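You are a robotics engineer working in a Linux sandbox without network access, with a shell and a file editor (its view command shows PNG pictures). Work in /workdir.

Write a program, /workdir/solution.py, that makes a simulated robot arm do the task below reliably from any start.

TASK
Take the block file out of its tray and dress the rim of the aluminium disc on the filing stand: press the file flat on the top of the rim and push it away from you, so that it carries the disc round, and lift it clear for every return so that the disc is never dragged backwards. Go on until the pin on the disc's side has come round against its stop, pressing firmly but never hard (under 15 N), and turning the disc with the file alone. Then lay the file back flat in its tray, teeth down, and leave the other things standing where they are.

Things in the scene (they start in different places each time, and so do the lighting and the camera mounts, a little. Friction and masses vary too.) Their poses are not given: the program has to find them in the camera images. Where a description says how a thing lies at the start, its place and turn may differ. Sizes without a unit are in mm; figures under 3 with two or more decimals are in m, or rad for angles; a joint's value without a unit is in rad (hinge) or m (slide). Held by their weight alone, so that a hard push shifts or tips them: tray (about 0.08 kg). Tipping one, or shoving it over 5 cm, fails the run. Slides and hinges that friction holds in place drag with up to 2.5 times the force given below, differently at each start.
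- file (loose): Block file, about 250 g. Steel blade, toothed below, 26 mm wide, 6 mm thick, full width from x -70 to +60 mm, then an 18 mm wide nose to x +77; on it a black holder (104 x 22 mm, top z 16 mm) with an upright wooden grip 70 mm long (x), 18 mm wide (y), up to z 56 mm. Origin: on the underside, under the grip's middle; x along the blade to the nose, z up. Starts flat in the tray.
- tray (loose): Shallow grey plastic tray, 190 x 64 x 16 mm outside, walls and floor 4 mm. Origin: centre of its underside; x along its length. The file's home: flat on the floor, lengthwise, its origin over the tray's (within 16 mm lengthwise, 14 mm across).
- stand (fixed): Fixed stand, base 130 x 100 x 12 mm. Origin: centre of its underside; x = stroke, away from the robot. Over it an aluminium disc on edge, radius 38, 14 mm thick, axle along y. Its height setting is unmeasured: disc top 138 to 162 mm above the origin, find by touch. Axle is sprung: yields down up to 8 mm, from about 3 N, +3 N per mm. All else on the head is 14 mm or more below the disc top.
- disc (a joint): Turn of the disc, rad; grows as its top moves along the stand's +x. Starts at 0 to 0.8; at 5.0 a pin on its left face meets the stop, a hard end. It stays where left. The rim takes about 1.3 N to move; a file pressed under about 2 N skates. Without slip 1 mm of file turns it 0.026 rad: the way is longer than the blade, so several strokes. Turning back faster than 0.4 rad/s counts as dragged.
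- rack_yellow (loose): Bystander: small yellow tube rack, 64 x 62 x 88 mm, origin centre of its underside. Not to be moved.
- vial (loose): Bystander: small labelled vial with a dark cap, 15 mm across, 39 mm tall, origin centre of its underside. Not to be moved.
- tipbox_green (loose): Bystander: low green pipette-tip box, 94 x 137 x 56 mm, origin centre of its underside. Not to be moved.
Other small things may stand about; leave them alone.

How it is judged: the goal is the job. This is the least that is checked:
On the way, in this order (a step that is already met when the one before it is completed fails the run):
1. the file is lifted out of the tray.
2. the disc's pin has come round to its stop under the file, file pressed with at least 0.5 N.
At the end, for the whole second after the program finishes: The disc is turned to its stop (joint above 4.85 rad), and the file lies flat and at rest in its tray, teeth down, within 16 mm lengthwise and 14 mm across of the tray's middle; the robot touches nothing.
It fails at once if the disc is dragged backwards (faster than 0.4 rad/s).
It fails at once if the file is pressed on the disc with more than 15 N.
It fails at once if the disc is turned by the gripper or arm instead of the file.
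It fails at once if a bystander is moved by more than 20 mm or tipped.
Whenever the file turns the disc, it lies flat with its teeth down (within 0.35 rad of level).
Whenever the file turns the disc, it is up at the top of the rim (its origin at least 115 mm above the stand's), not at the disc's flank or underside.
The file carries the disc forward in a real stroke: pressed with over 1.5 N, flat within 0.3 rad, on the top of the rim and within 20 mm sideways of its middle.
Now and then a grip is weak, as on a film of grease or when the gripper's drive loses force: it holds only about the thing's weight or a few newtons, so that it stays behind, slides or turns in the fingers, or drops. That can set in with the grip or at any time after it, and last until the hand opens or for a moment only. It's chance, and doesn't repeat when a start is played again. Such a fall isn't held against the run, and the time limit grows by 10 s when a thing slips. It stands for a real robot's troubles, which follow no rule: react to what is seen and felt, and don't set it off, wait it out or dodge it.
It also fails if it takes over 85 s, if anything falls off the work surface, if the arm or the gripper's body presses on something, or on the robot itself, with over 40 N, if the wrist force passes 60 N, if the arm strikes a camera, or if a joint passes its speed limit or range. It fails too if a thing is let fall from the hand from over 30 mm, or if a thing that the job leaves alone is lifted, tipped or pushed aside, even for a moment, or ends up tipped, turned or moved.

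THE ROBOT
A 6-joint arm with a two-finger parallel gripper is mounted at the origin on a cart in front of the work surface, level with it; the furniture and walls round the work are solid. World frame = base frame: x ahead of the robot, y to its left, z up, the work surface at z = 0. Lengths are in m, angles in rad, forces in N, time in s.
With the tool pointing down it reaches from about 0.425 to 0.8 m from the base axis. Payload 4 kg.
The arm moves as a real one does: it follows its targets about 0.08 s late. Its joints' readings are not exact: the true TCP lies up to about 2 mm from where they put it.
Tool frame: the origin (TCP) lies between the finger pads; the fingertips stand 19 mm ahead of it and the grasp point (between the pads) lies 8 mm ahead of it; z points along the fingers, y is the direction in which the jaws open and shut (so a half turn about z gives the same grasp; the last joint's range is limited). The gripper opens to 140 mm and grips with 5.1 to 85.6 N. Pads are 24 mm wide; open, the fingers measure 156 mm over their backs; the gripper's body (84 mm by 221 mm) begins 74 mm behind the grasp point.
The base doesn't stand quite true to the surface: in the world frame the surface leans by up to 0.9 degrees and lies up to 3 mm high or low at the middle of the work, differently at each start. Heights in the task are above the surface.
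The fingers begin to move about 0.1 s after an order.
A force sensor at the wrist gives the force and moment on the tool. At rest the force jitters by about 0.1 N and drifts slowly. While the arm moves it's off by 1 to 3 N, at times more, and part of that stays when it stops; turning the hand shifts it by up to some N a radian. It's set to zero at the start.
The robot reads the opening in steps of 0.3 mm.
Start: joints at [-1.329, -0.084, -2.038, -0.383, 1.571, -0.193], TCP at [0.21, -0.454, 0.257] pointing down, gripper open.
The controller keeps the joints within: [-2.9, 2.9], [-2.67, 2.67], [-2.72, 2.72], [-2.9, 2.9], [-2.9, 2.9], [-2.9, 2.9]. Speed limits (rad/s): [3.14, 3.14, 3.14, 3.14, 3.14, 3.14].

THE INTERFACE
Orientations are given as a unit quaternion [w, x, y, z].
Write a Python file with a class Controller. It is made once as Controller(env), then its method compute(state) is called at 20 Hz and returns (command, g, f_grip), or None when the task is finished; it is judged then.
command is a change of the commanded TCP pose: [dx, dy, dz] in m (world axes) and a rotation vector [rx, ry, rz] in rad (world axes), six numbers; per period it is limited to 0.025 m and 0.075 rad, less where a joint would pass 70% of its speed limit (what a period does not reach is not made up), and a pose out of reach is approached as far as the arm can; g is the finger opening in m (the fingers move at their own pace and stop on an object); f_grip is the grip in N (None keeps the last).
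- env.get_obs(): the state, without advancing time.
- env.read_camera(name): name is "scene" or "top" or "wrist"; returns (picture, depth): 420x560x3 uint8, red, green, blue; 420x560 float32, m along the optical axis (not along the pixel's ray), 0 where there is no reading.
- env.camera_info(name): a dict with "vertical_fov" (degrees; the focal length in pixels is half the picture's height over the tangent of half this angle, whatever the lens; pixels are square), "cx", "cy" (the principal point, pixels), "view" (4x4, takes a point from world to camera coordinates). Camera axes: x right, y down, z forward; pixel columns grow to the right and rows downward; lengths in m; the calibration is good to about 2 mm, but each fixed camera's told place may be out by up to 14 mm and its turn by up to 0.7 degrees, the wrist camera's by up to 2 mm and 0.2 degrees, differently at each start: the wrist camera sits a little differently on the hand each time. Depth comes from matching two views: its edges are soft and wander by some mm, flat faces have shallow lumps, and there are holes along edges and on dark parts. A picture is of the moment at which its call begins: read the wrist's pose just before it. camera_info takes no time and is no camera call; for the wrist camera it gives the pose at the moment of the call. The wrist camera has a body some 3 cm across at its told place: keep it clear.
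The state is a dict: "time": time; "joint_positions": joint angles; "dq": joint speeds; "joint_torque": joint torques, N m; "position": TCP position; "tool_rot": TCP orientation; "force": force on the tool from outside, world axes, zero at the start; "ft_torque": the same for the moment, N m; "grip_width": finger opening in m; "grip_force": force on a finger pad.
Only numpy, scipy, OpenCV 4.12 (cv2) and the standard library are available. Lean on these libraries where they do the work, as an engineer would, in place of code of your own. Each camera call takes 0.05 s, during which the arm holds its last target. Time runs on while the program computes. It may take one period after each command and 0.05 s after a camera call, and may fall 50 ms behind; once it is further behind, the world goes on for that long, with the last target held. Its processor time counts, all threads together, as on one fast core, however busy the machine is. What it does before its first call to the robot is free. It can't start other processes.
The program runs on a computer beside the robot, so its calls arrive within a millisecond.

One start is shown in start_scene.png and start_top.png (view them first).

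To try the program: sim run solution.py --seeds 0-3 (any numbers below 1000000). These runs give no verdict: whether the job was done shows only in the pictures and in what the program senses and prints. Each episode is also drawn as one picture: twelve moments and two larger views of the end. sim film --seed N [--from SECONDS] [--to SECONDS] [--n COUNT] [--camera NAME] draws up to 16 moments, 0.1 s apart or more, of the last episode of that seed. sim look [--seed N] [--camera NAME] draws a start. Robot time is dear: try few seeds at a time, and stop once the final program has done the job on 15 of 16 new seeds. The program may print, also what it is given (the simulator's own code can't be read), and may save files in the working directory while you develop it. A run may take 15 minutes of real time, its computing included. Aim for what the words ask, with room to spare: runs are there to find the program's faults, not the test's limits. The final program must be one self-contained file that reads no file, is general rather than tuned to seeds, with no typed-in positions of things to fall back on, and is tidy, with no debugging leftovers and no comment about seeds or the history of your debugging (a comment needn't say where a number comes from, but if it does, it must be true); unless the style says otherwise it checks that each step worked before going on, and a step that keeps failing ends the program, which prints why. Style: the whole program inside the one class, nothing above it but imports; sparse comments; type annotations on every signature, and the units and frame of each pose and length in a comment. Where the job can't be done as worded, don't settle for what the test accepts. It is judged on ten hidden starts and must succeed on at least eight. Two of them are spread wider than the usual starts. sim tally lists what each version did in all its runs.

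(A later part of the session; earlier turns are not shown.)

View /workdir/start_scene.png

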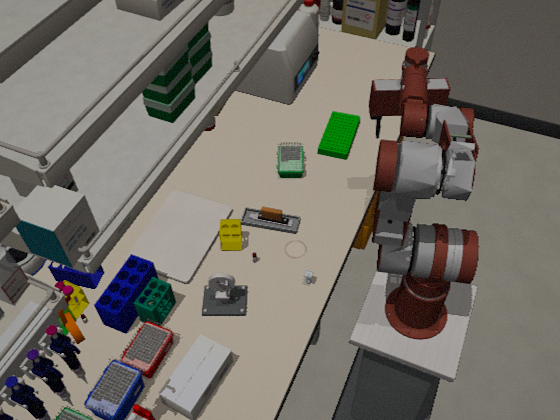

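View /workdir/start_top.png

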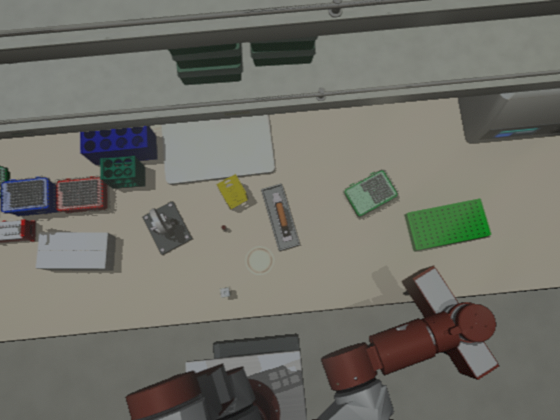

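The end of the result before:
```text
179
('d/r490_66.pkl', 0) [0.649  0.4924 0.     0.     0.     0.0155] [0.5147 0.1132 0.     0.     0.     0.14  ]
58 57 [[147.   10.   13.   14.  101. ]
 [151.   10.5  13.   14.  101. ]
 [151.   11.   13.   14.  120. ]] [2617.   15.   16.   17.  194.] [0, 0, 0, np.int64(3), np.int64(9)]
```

```bash
cd /workdir; sim run solution.py --seeds 505-505 | grep -v -e printed; sim run solution.py --seeds 600-615 | tee f2.txt | grep -v -e printed -e drawn
```

```text
seed 505: ran (42.32 s, 0.07 s of it while the program computed)
  peaks (forces smoothed over 0.04 s; joint_speed as a share of its limit): {'wrist_N': 9.59, 'joint_speed': 0.4}
    Done: the disc is at its stop and the file is back in its tray
seed 505 drawn, picture: /workdir/pics/film_94_505.png
1 run
seed 600: ran (43.38 s, 0.08 s of it while the program computed)
  peaks (forces smoothed over 0.04 s; joint_speed as a share of its limit): {'wrist_N': 10.01, 'joint_speed': 0.41}
    Done: the disc is at its stop and the file is back in its tray
seed 601: ran (36.48 s, 0.08 s of it while the program computed)
  peaks (forces smoothed over 0.04 s; joint_speed as a share of its limit): {'wrist_N': 8.98, 'joint_speed': 0.38}
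    Done: the disc is at its stop and the file is back in its tray
seed 602: ran (43.1 s, 0.05 s of it while the program computed)
  peaks (forces smoothed over 0.04 s; joint_speed as a share of its limit): {'wrist_N': 9.73, 'joint_speed': 0.43}
    Done: the disc is at its stop and the file is back in its tray
seed 603: ran (43.38 s, 0.07 s of it while the program computed)
  peaks (forces smoothed over 0.04 s; joint_speed as a share of its limit): {'wrist_N': 7.66, 'joint_speed': 0.34}
    Done: the disc is at its stop and the file is back in its tray
seed 604: ran (42.0 s)
  peaks (forces smoothed over 0.04 s; joint_speed as a share of its limit): {'wrist_N': 8.8, 'joint_speed': 0.36}
    Done: the disc is at its stop and the file is back in its tray
seed 605: ran (43.4 s)
  peaks (forces smoothed over 0.04 s; joint_speed as a share of its limit): {'wrist_N': 8.13, 'joint_speed': 0.38}
    Done: the disc is at its stop and the file is back in its tray
seed 606: ran (44.35 s)
  peaks (forces smoothed over 0.04 s; joint_speed as a share of its limit): {'wrist_N': 7.55, 'joint_speed': 0.46}
    Done: the disc is at its stop and the file is back in its tray
seed 607: ran (50.7 s)
  peaks (forces smoothed over 0.04 s; joint_speed as a share of its limit): {'wrist_N': 7.5, 'joint_speed': 0.32}
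    Done: the disc is at its stop and the file is back in its tray
seed 608: ran (44.25 s)
  peaks (forces smoothed over 0.04 s; joint_speed as a share of its limit): {'wrist_N': 6.28, 'joint_speed': 0.36}
    Done: the disc is at its stop and the file is back in its tray
seed 609: ran (41.33 s, 0.07 s of it while the program computed)
  peaks (forces smoothed over 0.04 s; joint_speed as a share of its limit): {'wrist_N': 7.57, 'joint_speed': 0.33}
    Done: the disc is at its stop and the file is back in its tray
seed 610: ran (42.75 s)
  peaks (forces smoothed over 0.04 s; joint_speed as a share of its limit): {'wrist_N': 7.88, 'joint_speed': 0.37}
    Done: the disc is at its stop and the file is back in its tray
seed 611: ran (43.0 s, 0.1 s of it while the program computed)
  peaks (forces smoothed over 0.04 s; joint_speed as a share of its limit): {'wrist_N': 7.22, 'joint_speed': 0.33}
    Done: the disc is at its stop and the file is back in its tray
seed 612: ran (44.0 s)
  peaks (forces smoothed over 0.04 s; joint_speed as a share of its limit): {'wrist_N': 7.52, 'joint_speed': 0.49}
    Done: the disc is at its stop and the file is back in its tray
seed 613: ran (49.25 s, 0.05 s of it while the program computed)
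  peaks (forces smoothed over 0.04 s; joint_speed as a share of its limit): {'wrist_N': 8.7, 'joint_speed': 0.39}
    Looking for the file again: the file is not between the fingers
    Done: the disc is at its stop and the file is back in its tray
seed 614: ran (53.9 s)
  peaks (forces smoothed over 0.04 s; joint_speed as a share of its limit): {'wrist_N': 10.94, 'joint_speed': 0.35}
    Laying the file down for a new grasp: the file does not sit square in the fingers
    Done: the disc is at its stop and the file is back in its tray
seed 615: ran (43.7 s)
  peaks (forces smoothed over 0.04 s; joint_speed as a share of its limit): {'wrist_N': 8.3, 'joint_speed': 0.36}
    Done: the disc is at its stop and the file is back in its tray
16 run
```

```bash
cd /workdir; python3 - <<'E'
import re,subprocess,cv2,numpy as np,glob
T={int(a):float(b) for a,b in re.findall(r'seed (\d+): ran \(([\d.]+)',open('f2.txt').read())}
ends=[];pins=[]
for s,t in T.items():
    im=cv2.imread(glob.glob(f'pics/film_*_{s}.png')[0]); e=cv2.resize(im[675:,:600],(448,336)); ends.append(cv2.putText(e,str(s),(380,25),0,.8,(0,0,255),2))
    o=subprocess.run(f'sim film --seed {s} --from {t-8.9:.2f} --to {t-8.8:.2f} --n 1 --camera wrist',shell=True,capture_output=True,text=True).stdout
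    p=cv2.imread(o.split()[-1]); pins.append(p)
print(pins[0].shape)
cv2.imwrite('m.png',np.vstack([np.hstack(ends[i:i+4]) for i in range(0,16,4)]))
np.save('pins.npy',np.array(pins))
pins=[cv2.resize(p,(448,int(448*p.shape[0]/p.shape[1]))) for p in pins]
cv2.imwrite('m2.png',np.vstack([np.hstack(pins[i:i+4]) for i in range(0,16,4)]))
E
```

View /workdir/m.png

View /workdir/m2.png

```text
(450, 1200, 3)
```

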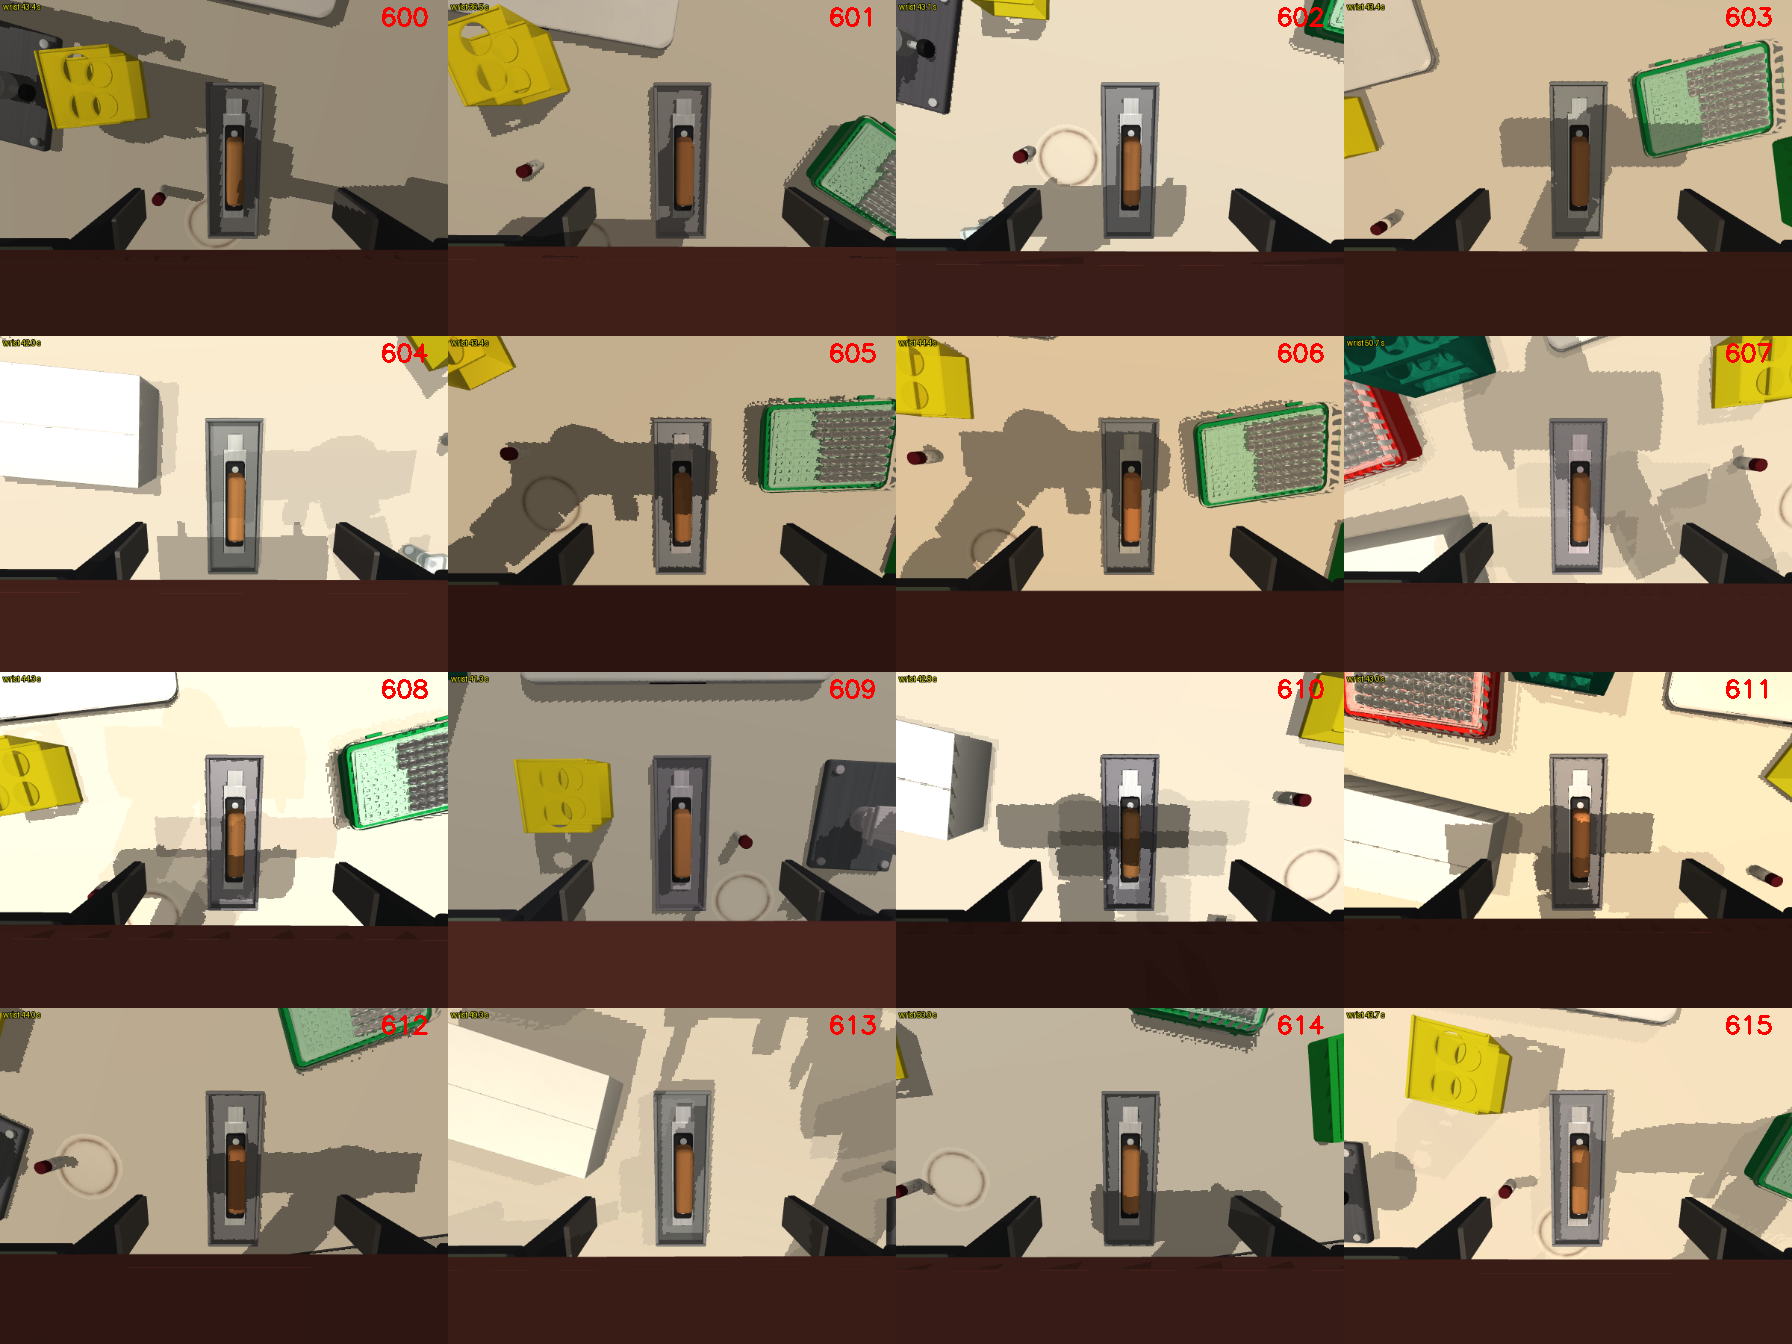

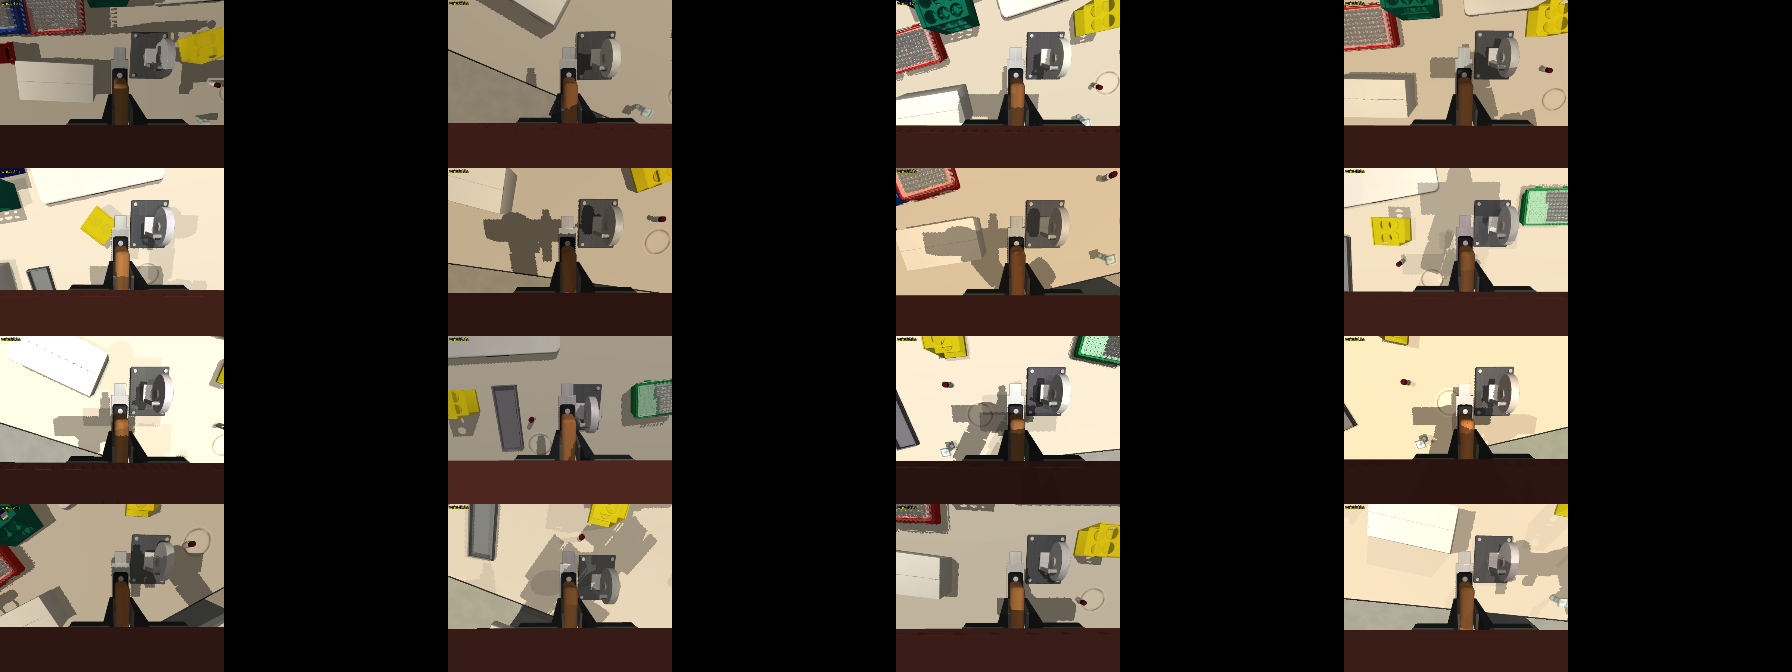

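```bash
cd /workdir; python3 - <<'E'
import cv2,numpy as np,subprocess
P=np.load('pins.npy'); out=[]
P[9]=cv2.imread(subprocess.run('sim film --seed 609 --from 33.3 --to 33.4 --n 1 --camera wrist',shell=True,capture_output=True,text=True).stdout.split()[-1])
for k,p in enumerate(P):
    v=205 if k==13 else 115
    c=p[v+15:v+115,385:485].astype(float); c=np.clip(c*120/np.median(c[30:80,30:70]),0,255).astype(np.uint8)
    out.append(cv2.putText(cv2.resize(c,(400,400),interpolation=2),str(600+k),(5,25),0,.8,(0,0,255),2))
cv2.imwrite('m.png',np.vstack([np.hstack(out[i:i+4]) for i in range(0,16,4)]))
E
sim film --seed 613 --from 7 --to 13 --n 12 --camera wrist; sim tally | tail -25
```

View /workdir/m.png

```text
picture: /workdir/pics/part_18_613.png
versions 1-4: 12 runs
version 5, t.py: 6 runs, on seeds 10-15; peak wrist force 16 N, highest fall 0 mm, largest shift of a thing to be left alone 0 mm
version 6, t.py: 8 runs, on seeds 20-27; peak wrist force 8 N, highest fall 619 mm, largest shift of a thing to be left alone 70 mm
version 7, t.py: 10 runs, on seeds 30-39; peak wrist force 11 N, highest fall 0 mm, largest shift of a thing to be left alone 0 mm
version 8, t.py: 4 runs, on seeds 40-43; peak wrist force 7 N, highest fall 0 mm, largest shift of a thing to be left alone 0 mm
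version 9, t.py: 4 runs, on seeds 40-43; peak wrist force 10 N, highest fall 19 mm, largest shift of a thing to be left alone 0 mm
version 10, t.py: 4 runs, on seeds 44-47; peak wrist force 34 N, highest fall 152 mm, largest shift of a thing to be left alone 85 mm
version 11, t.py: 2 runs, on seeds 45,47; peak wrist force 8 N, highest fall 152 mm, largest shift of a thing to be left alone 0 mm
version 12, t.py: 30 runs, on seeds 100-129; peak wrist force 0 N, highest fall 0 mm, largest shift of a thing to be left alone 0 mm
version 13, t.py: 4 runs, on seeds 111,115,124,127; peak wrist force 9 N, highest fall 0 mm, largest shift of a thing to be left alone 0 mm
version 14, solution.py: 8 runs, on seeds 500-507; peak wrist force 10 N, highest fall 0 mm, largest shift of a thing to be left alone 0 mm
version 15, t.py: 1 runs, on seeds 505; peak wrist force 2 N, highest fall 0 mm, largest shift of a thing to be left alone 0 mm
version 16, solution.py as it stands: 17 runs, on seeds 505,600-615; peak wrist force 11 N, highest fall 0 mm, largest shift of a thing to be left alone 0 mm
```

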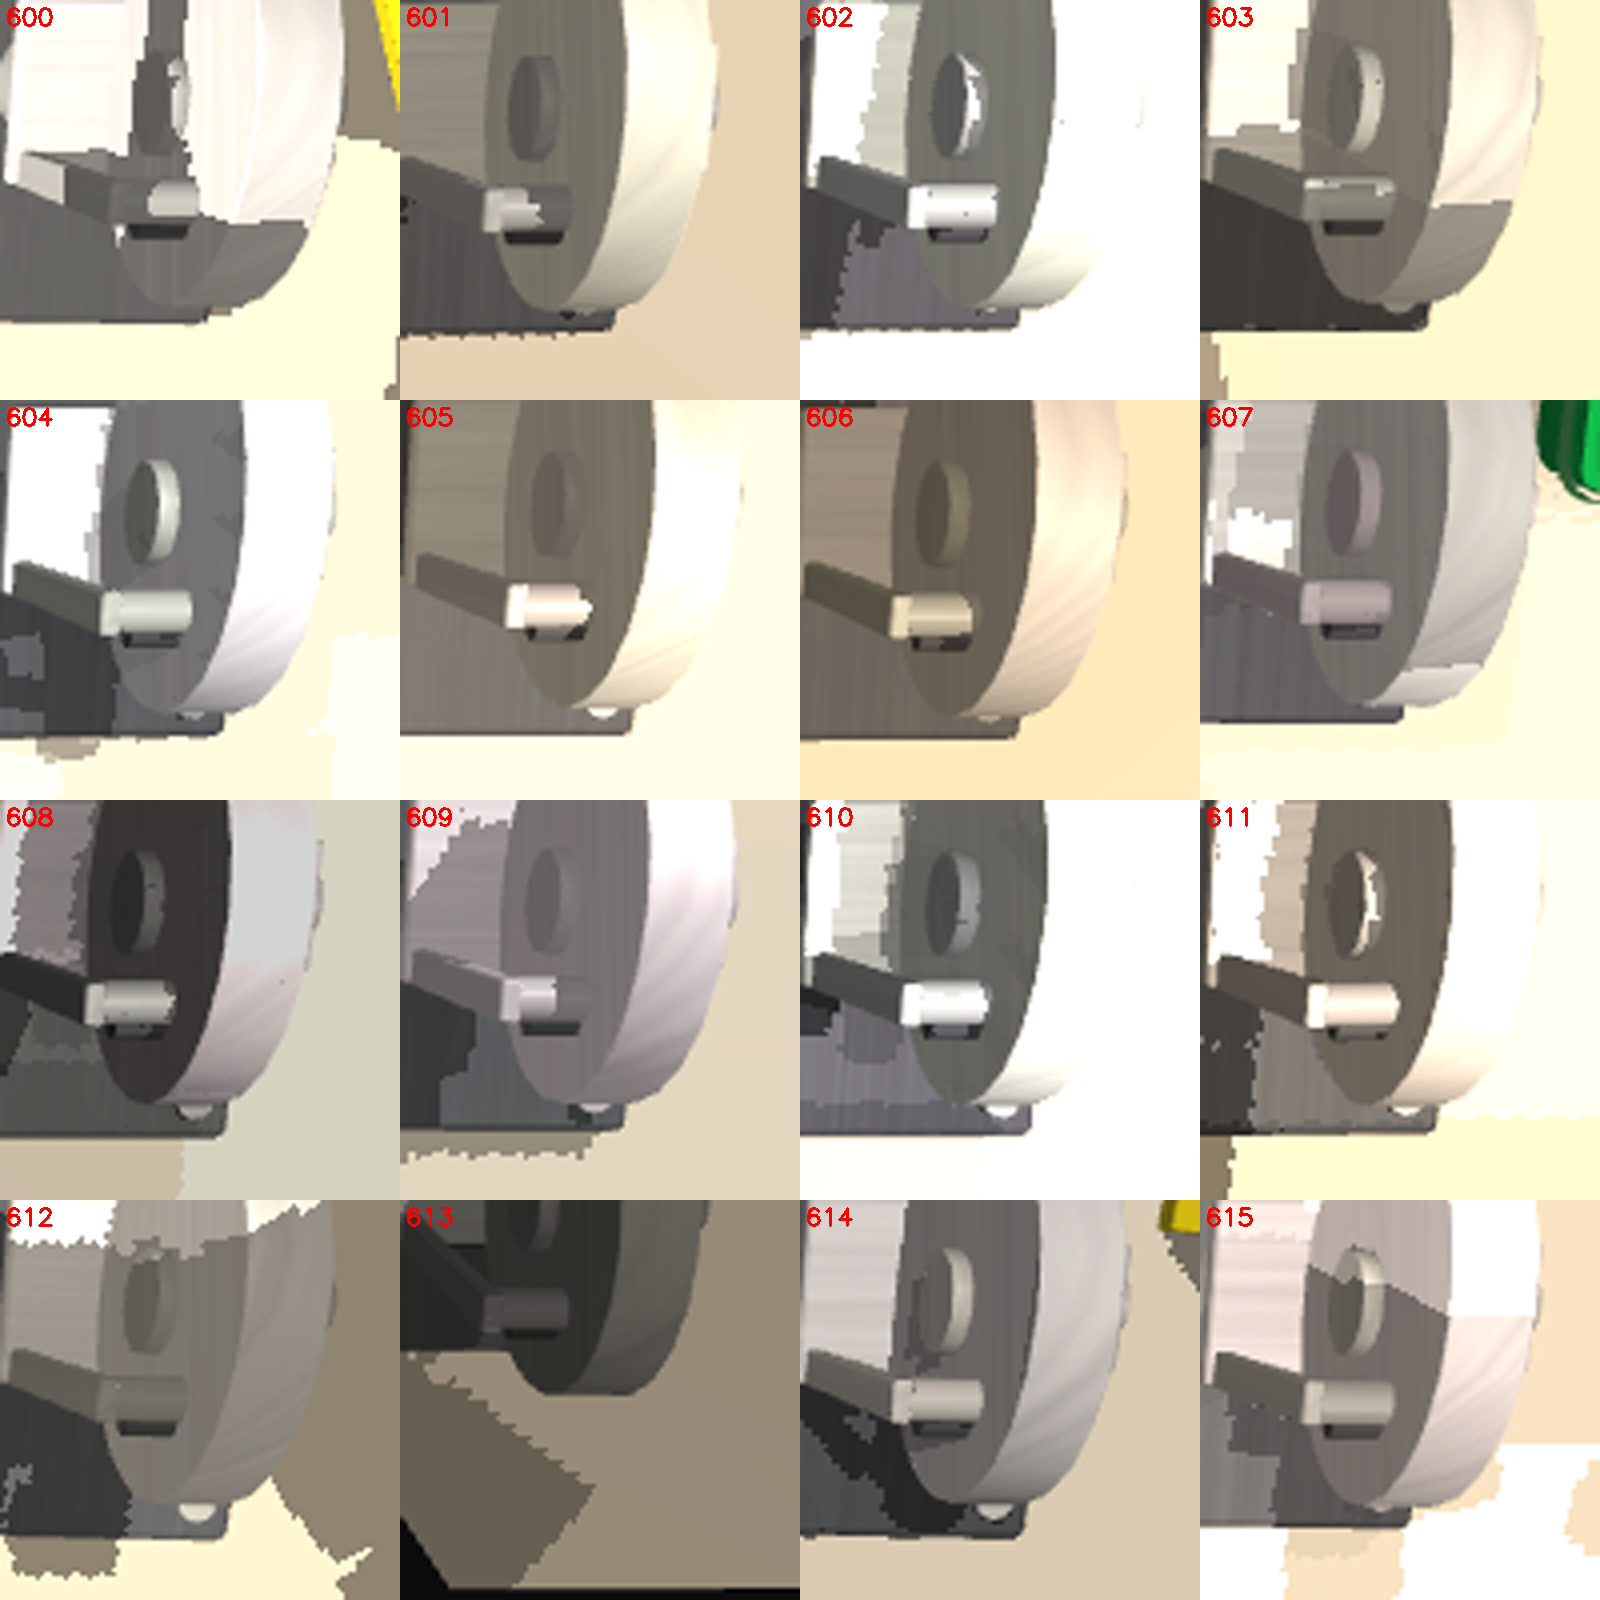

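```bash
cd /workdir; python3 - <<'E'
import cv2,numpy as np,subprocess
r=[]
for s,t in ((44,42.5),(46,45)):
    im=[cv2.imread(subprocess.run(f'sim film --seed {s} --from {a} --to {a+.1} --n 1 --camera top',shell=True,capture_output=True,text=True).stdout.split()[-1])[:,:600] for a in (0,14,t)]
    r.append(np.hstack(im))
cv2.imwrite('m.png',np.vstack(r))
E
python3 - <<'E'
import ast
t=ast.parse(open('/workdir/solution.py').read())
print([type(n).__name__ for n in t.body],[f.name for f in ast.walk(t) if isinstance(f,ast.FunctionDef) and (f.returns is None or any(a.annotation is None and a.arg!='self' for a in f.args.args))])
E
grep -n "print\|seed" solution.py
```

View /workdir/m.png

```text
['ImportFrom', 'ImportFrom', 'Import', 'Import', 'ImportFrom', 'ImportFrom', 'ClassDef'] []
61:            print(f"Giving up: {fault}")
368:                print(f"At the tray, {fault}")
542:                print(f"Looking further: {fault}")
560:            print(f"Laying the file down for a new grasp: {slip}")
570:                print(f"Looking for the file again: {slip}")
576:                print("Done: the disc is at its stop and the file is back in its tray")
```

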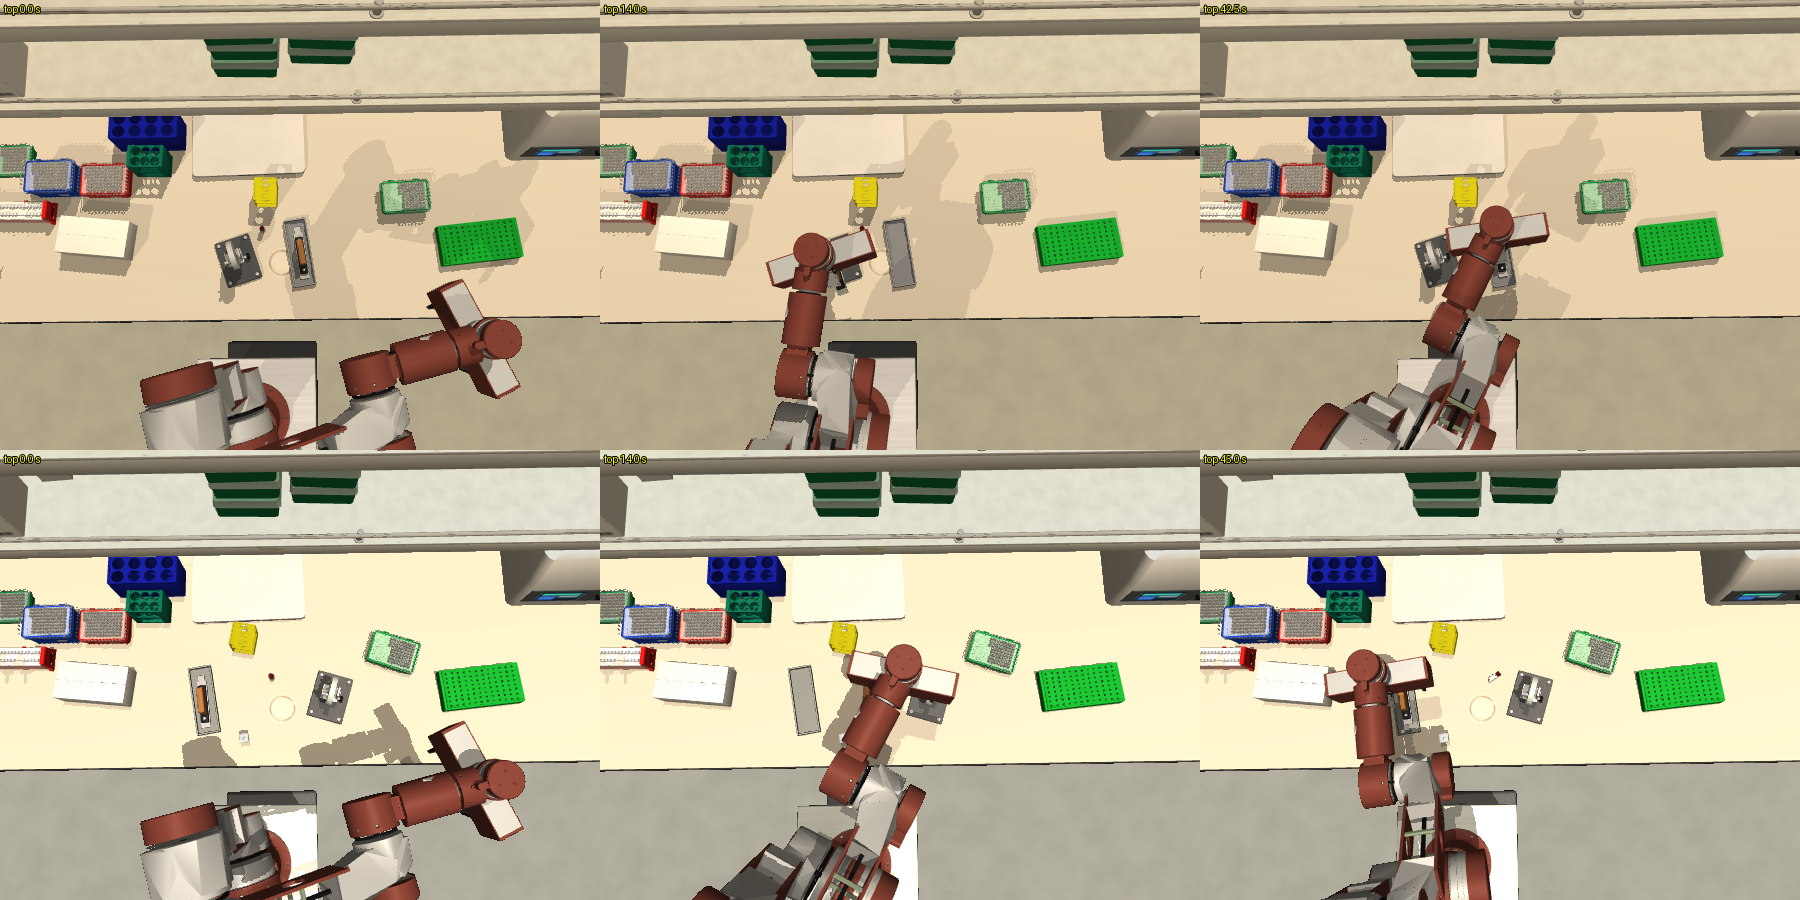

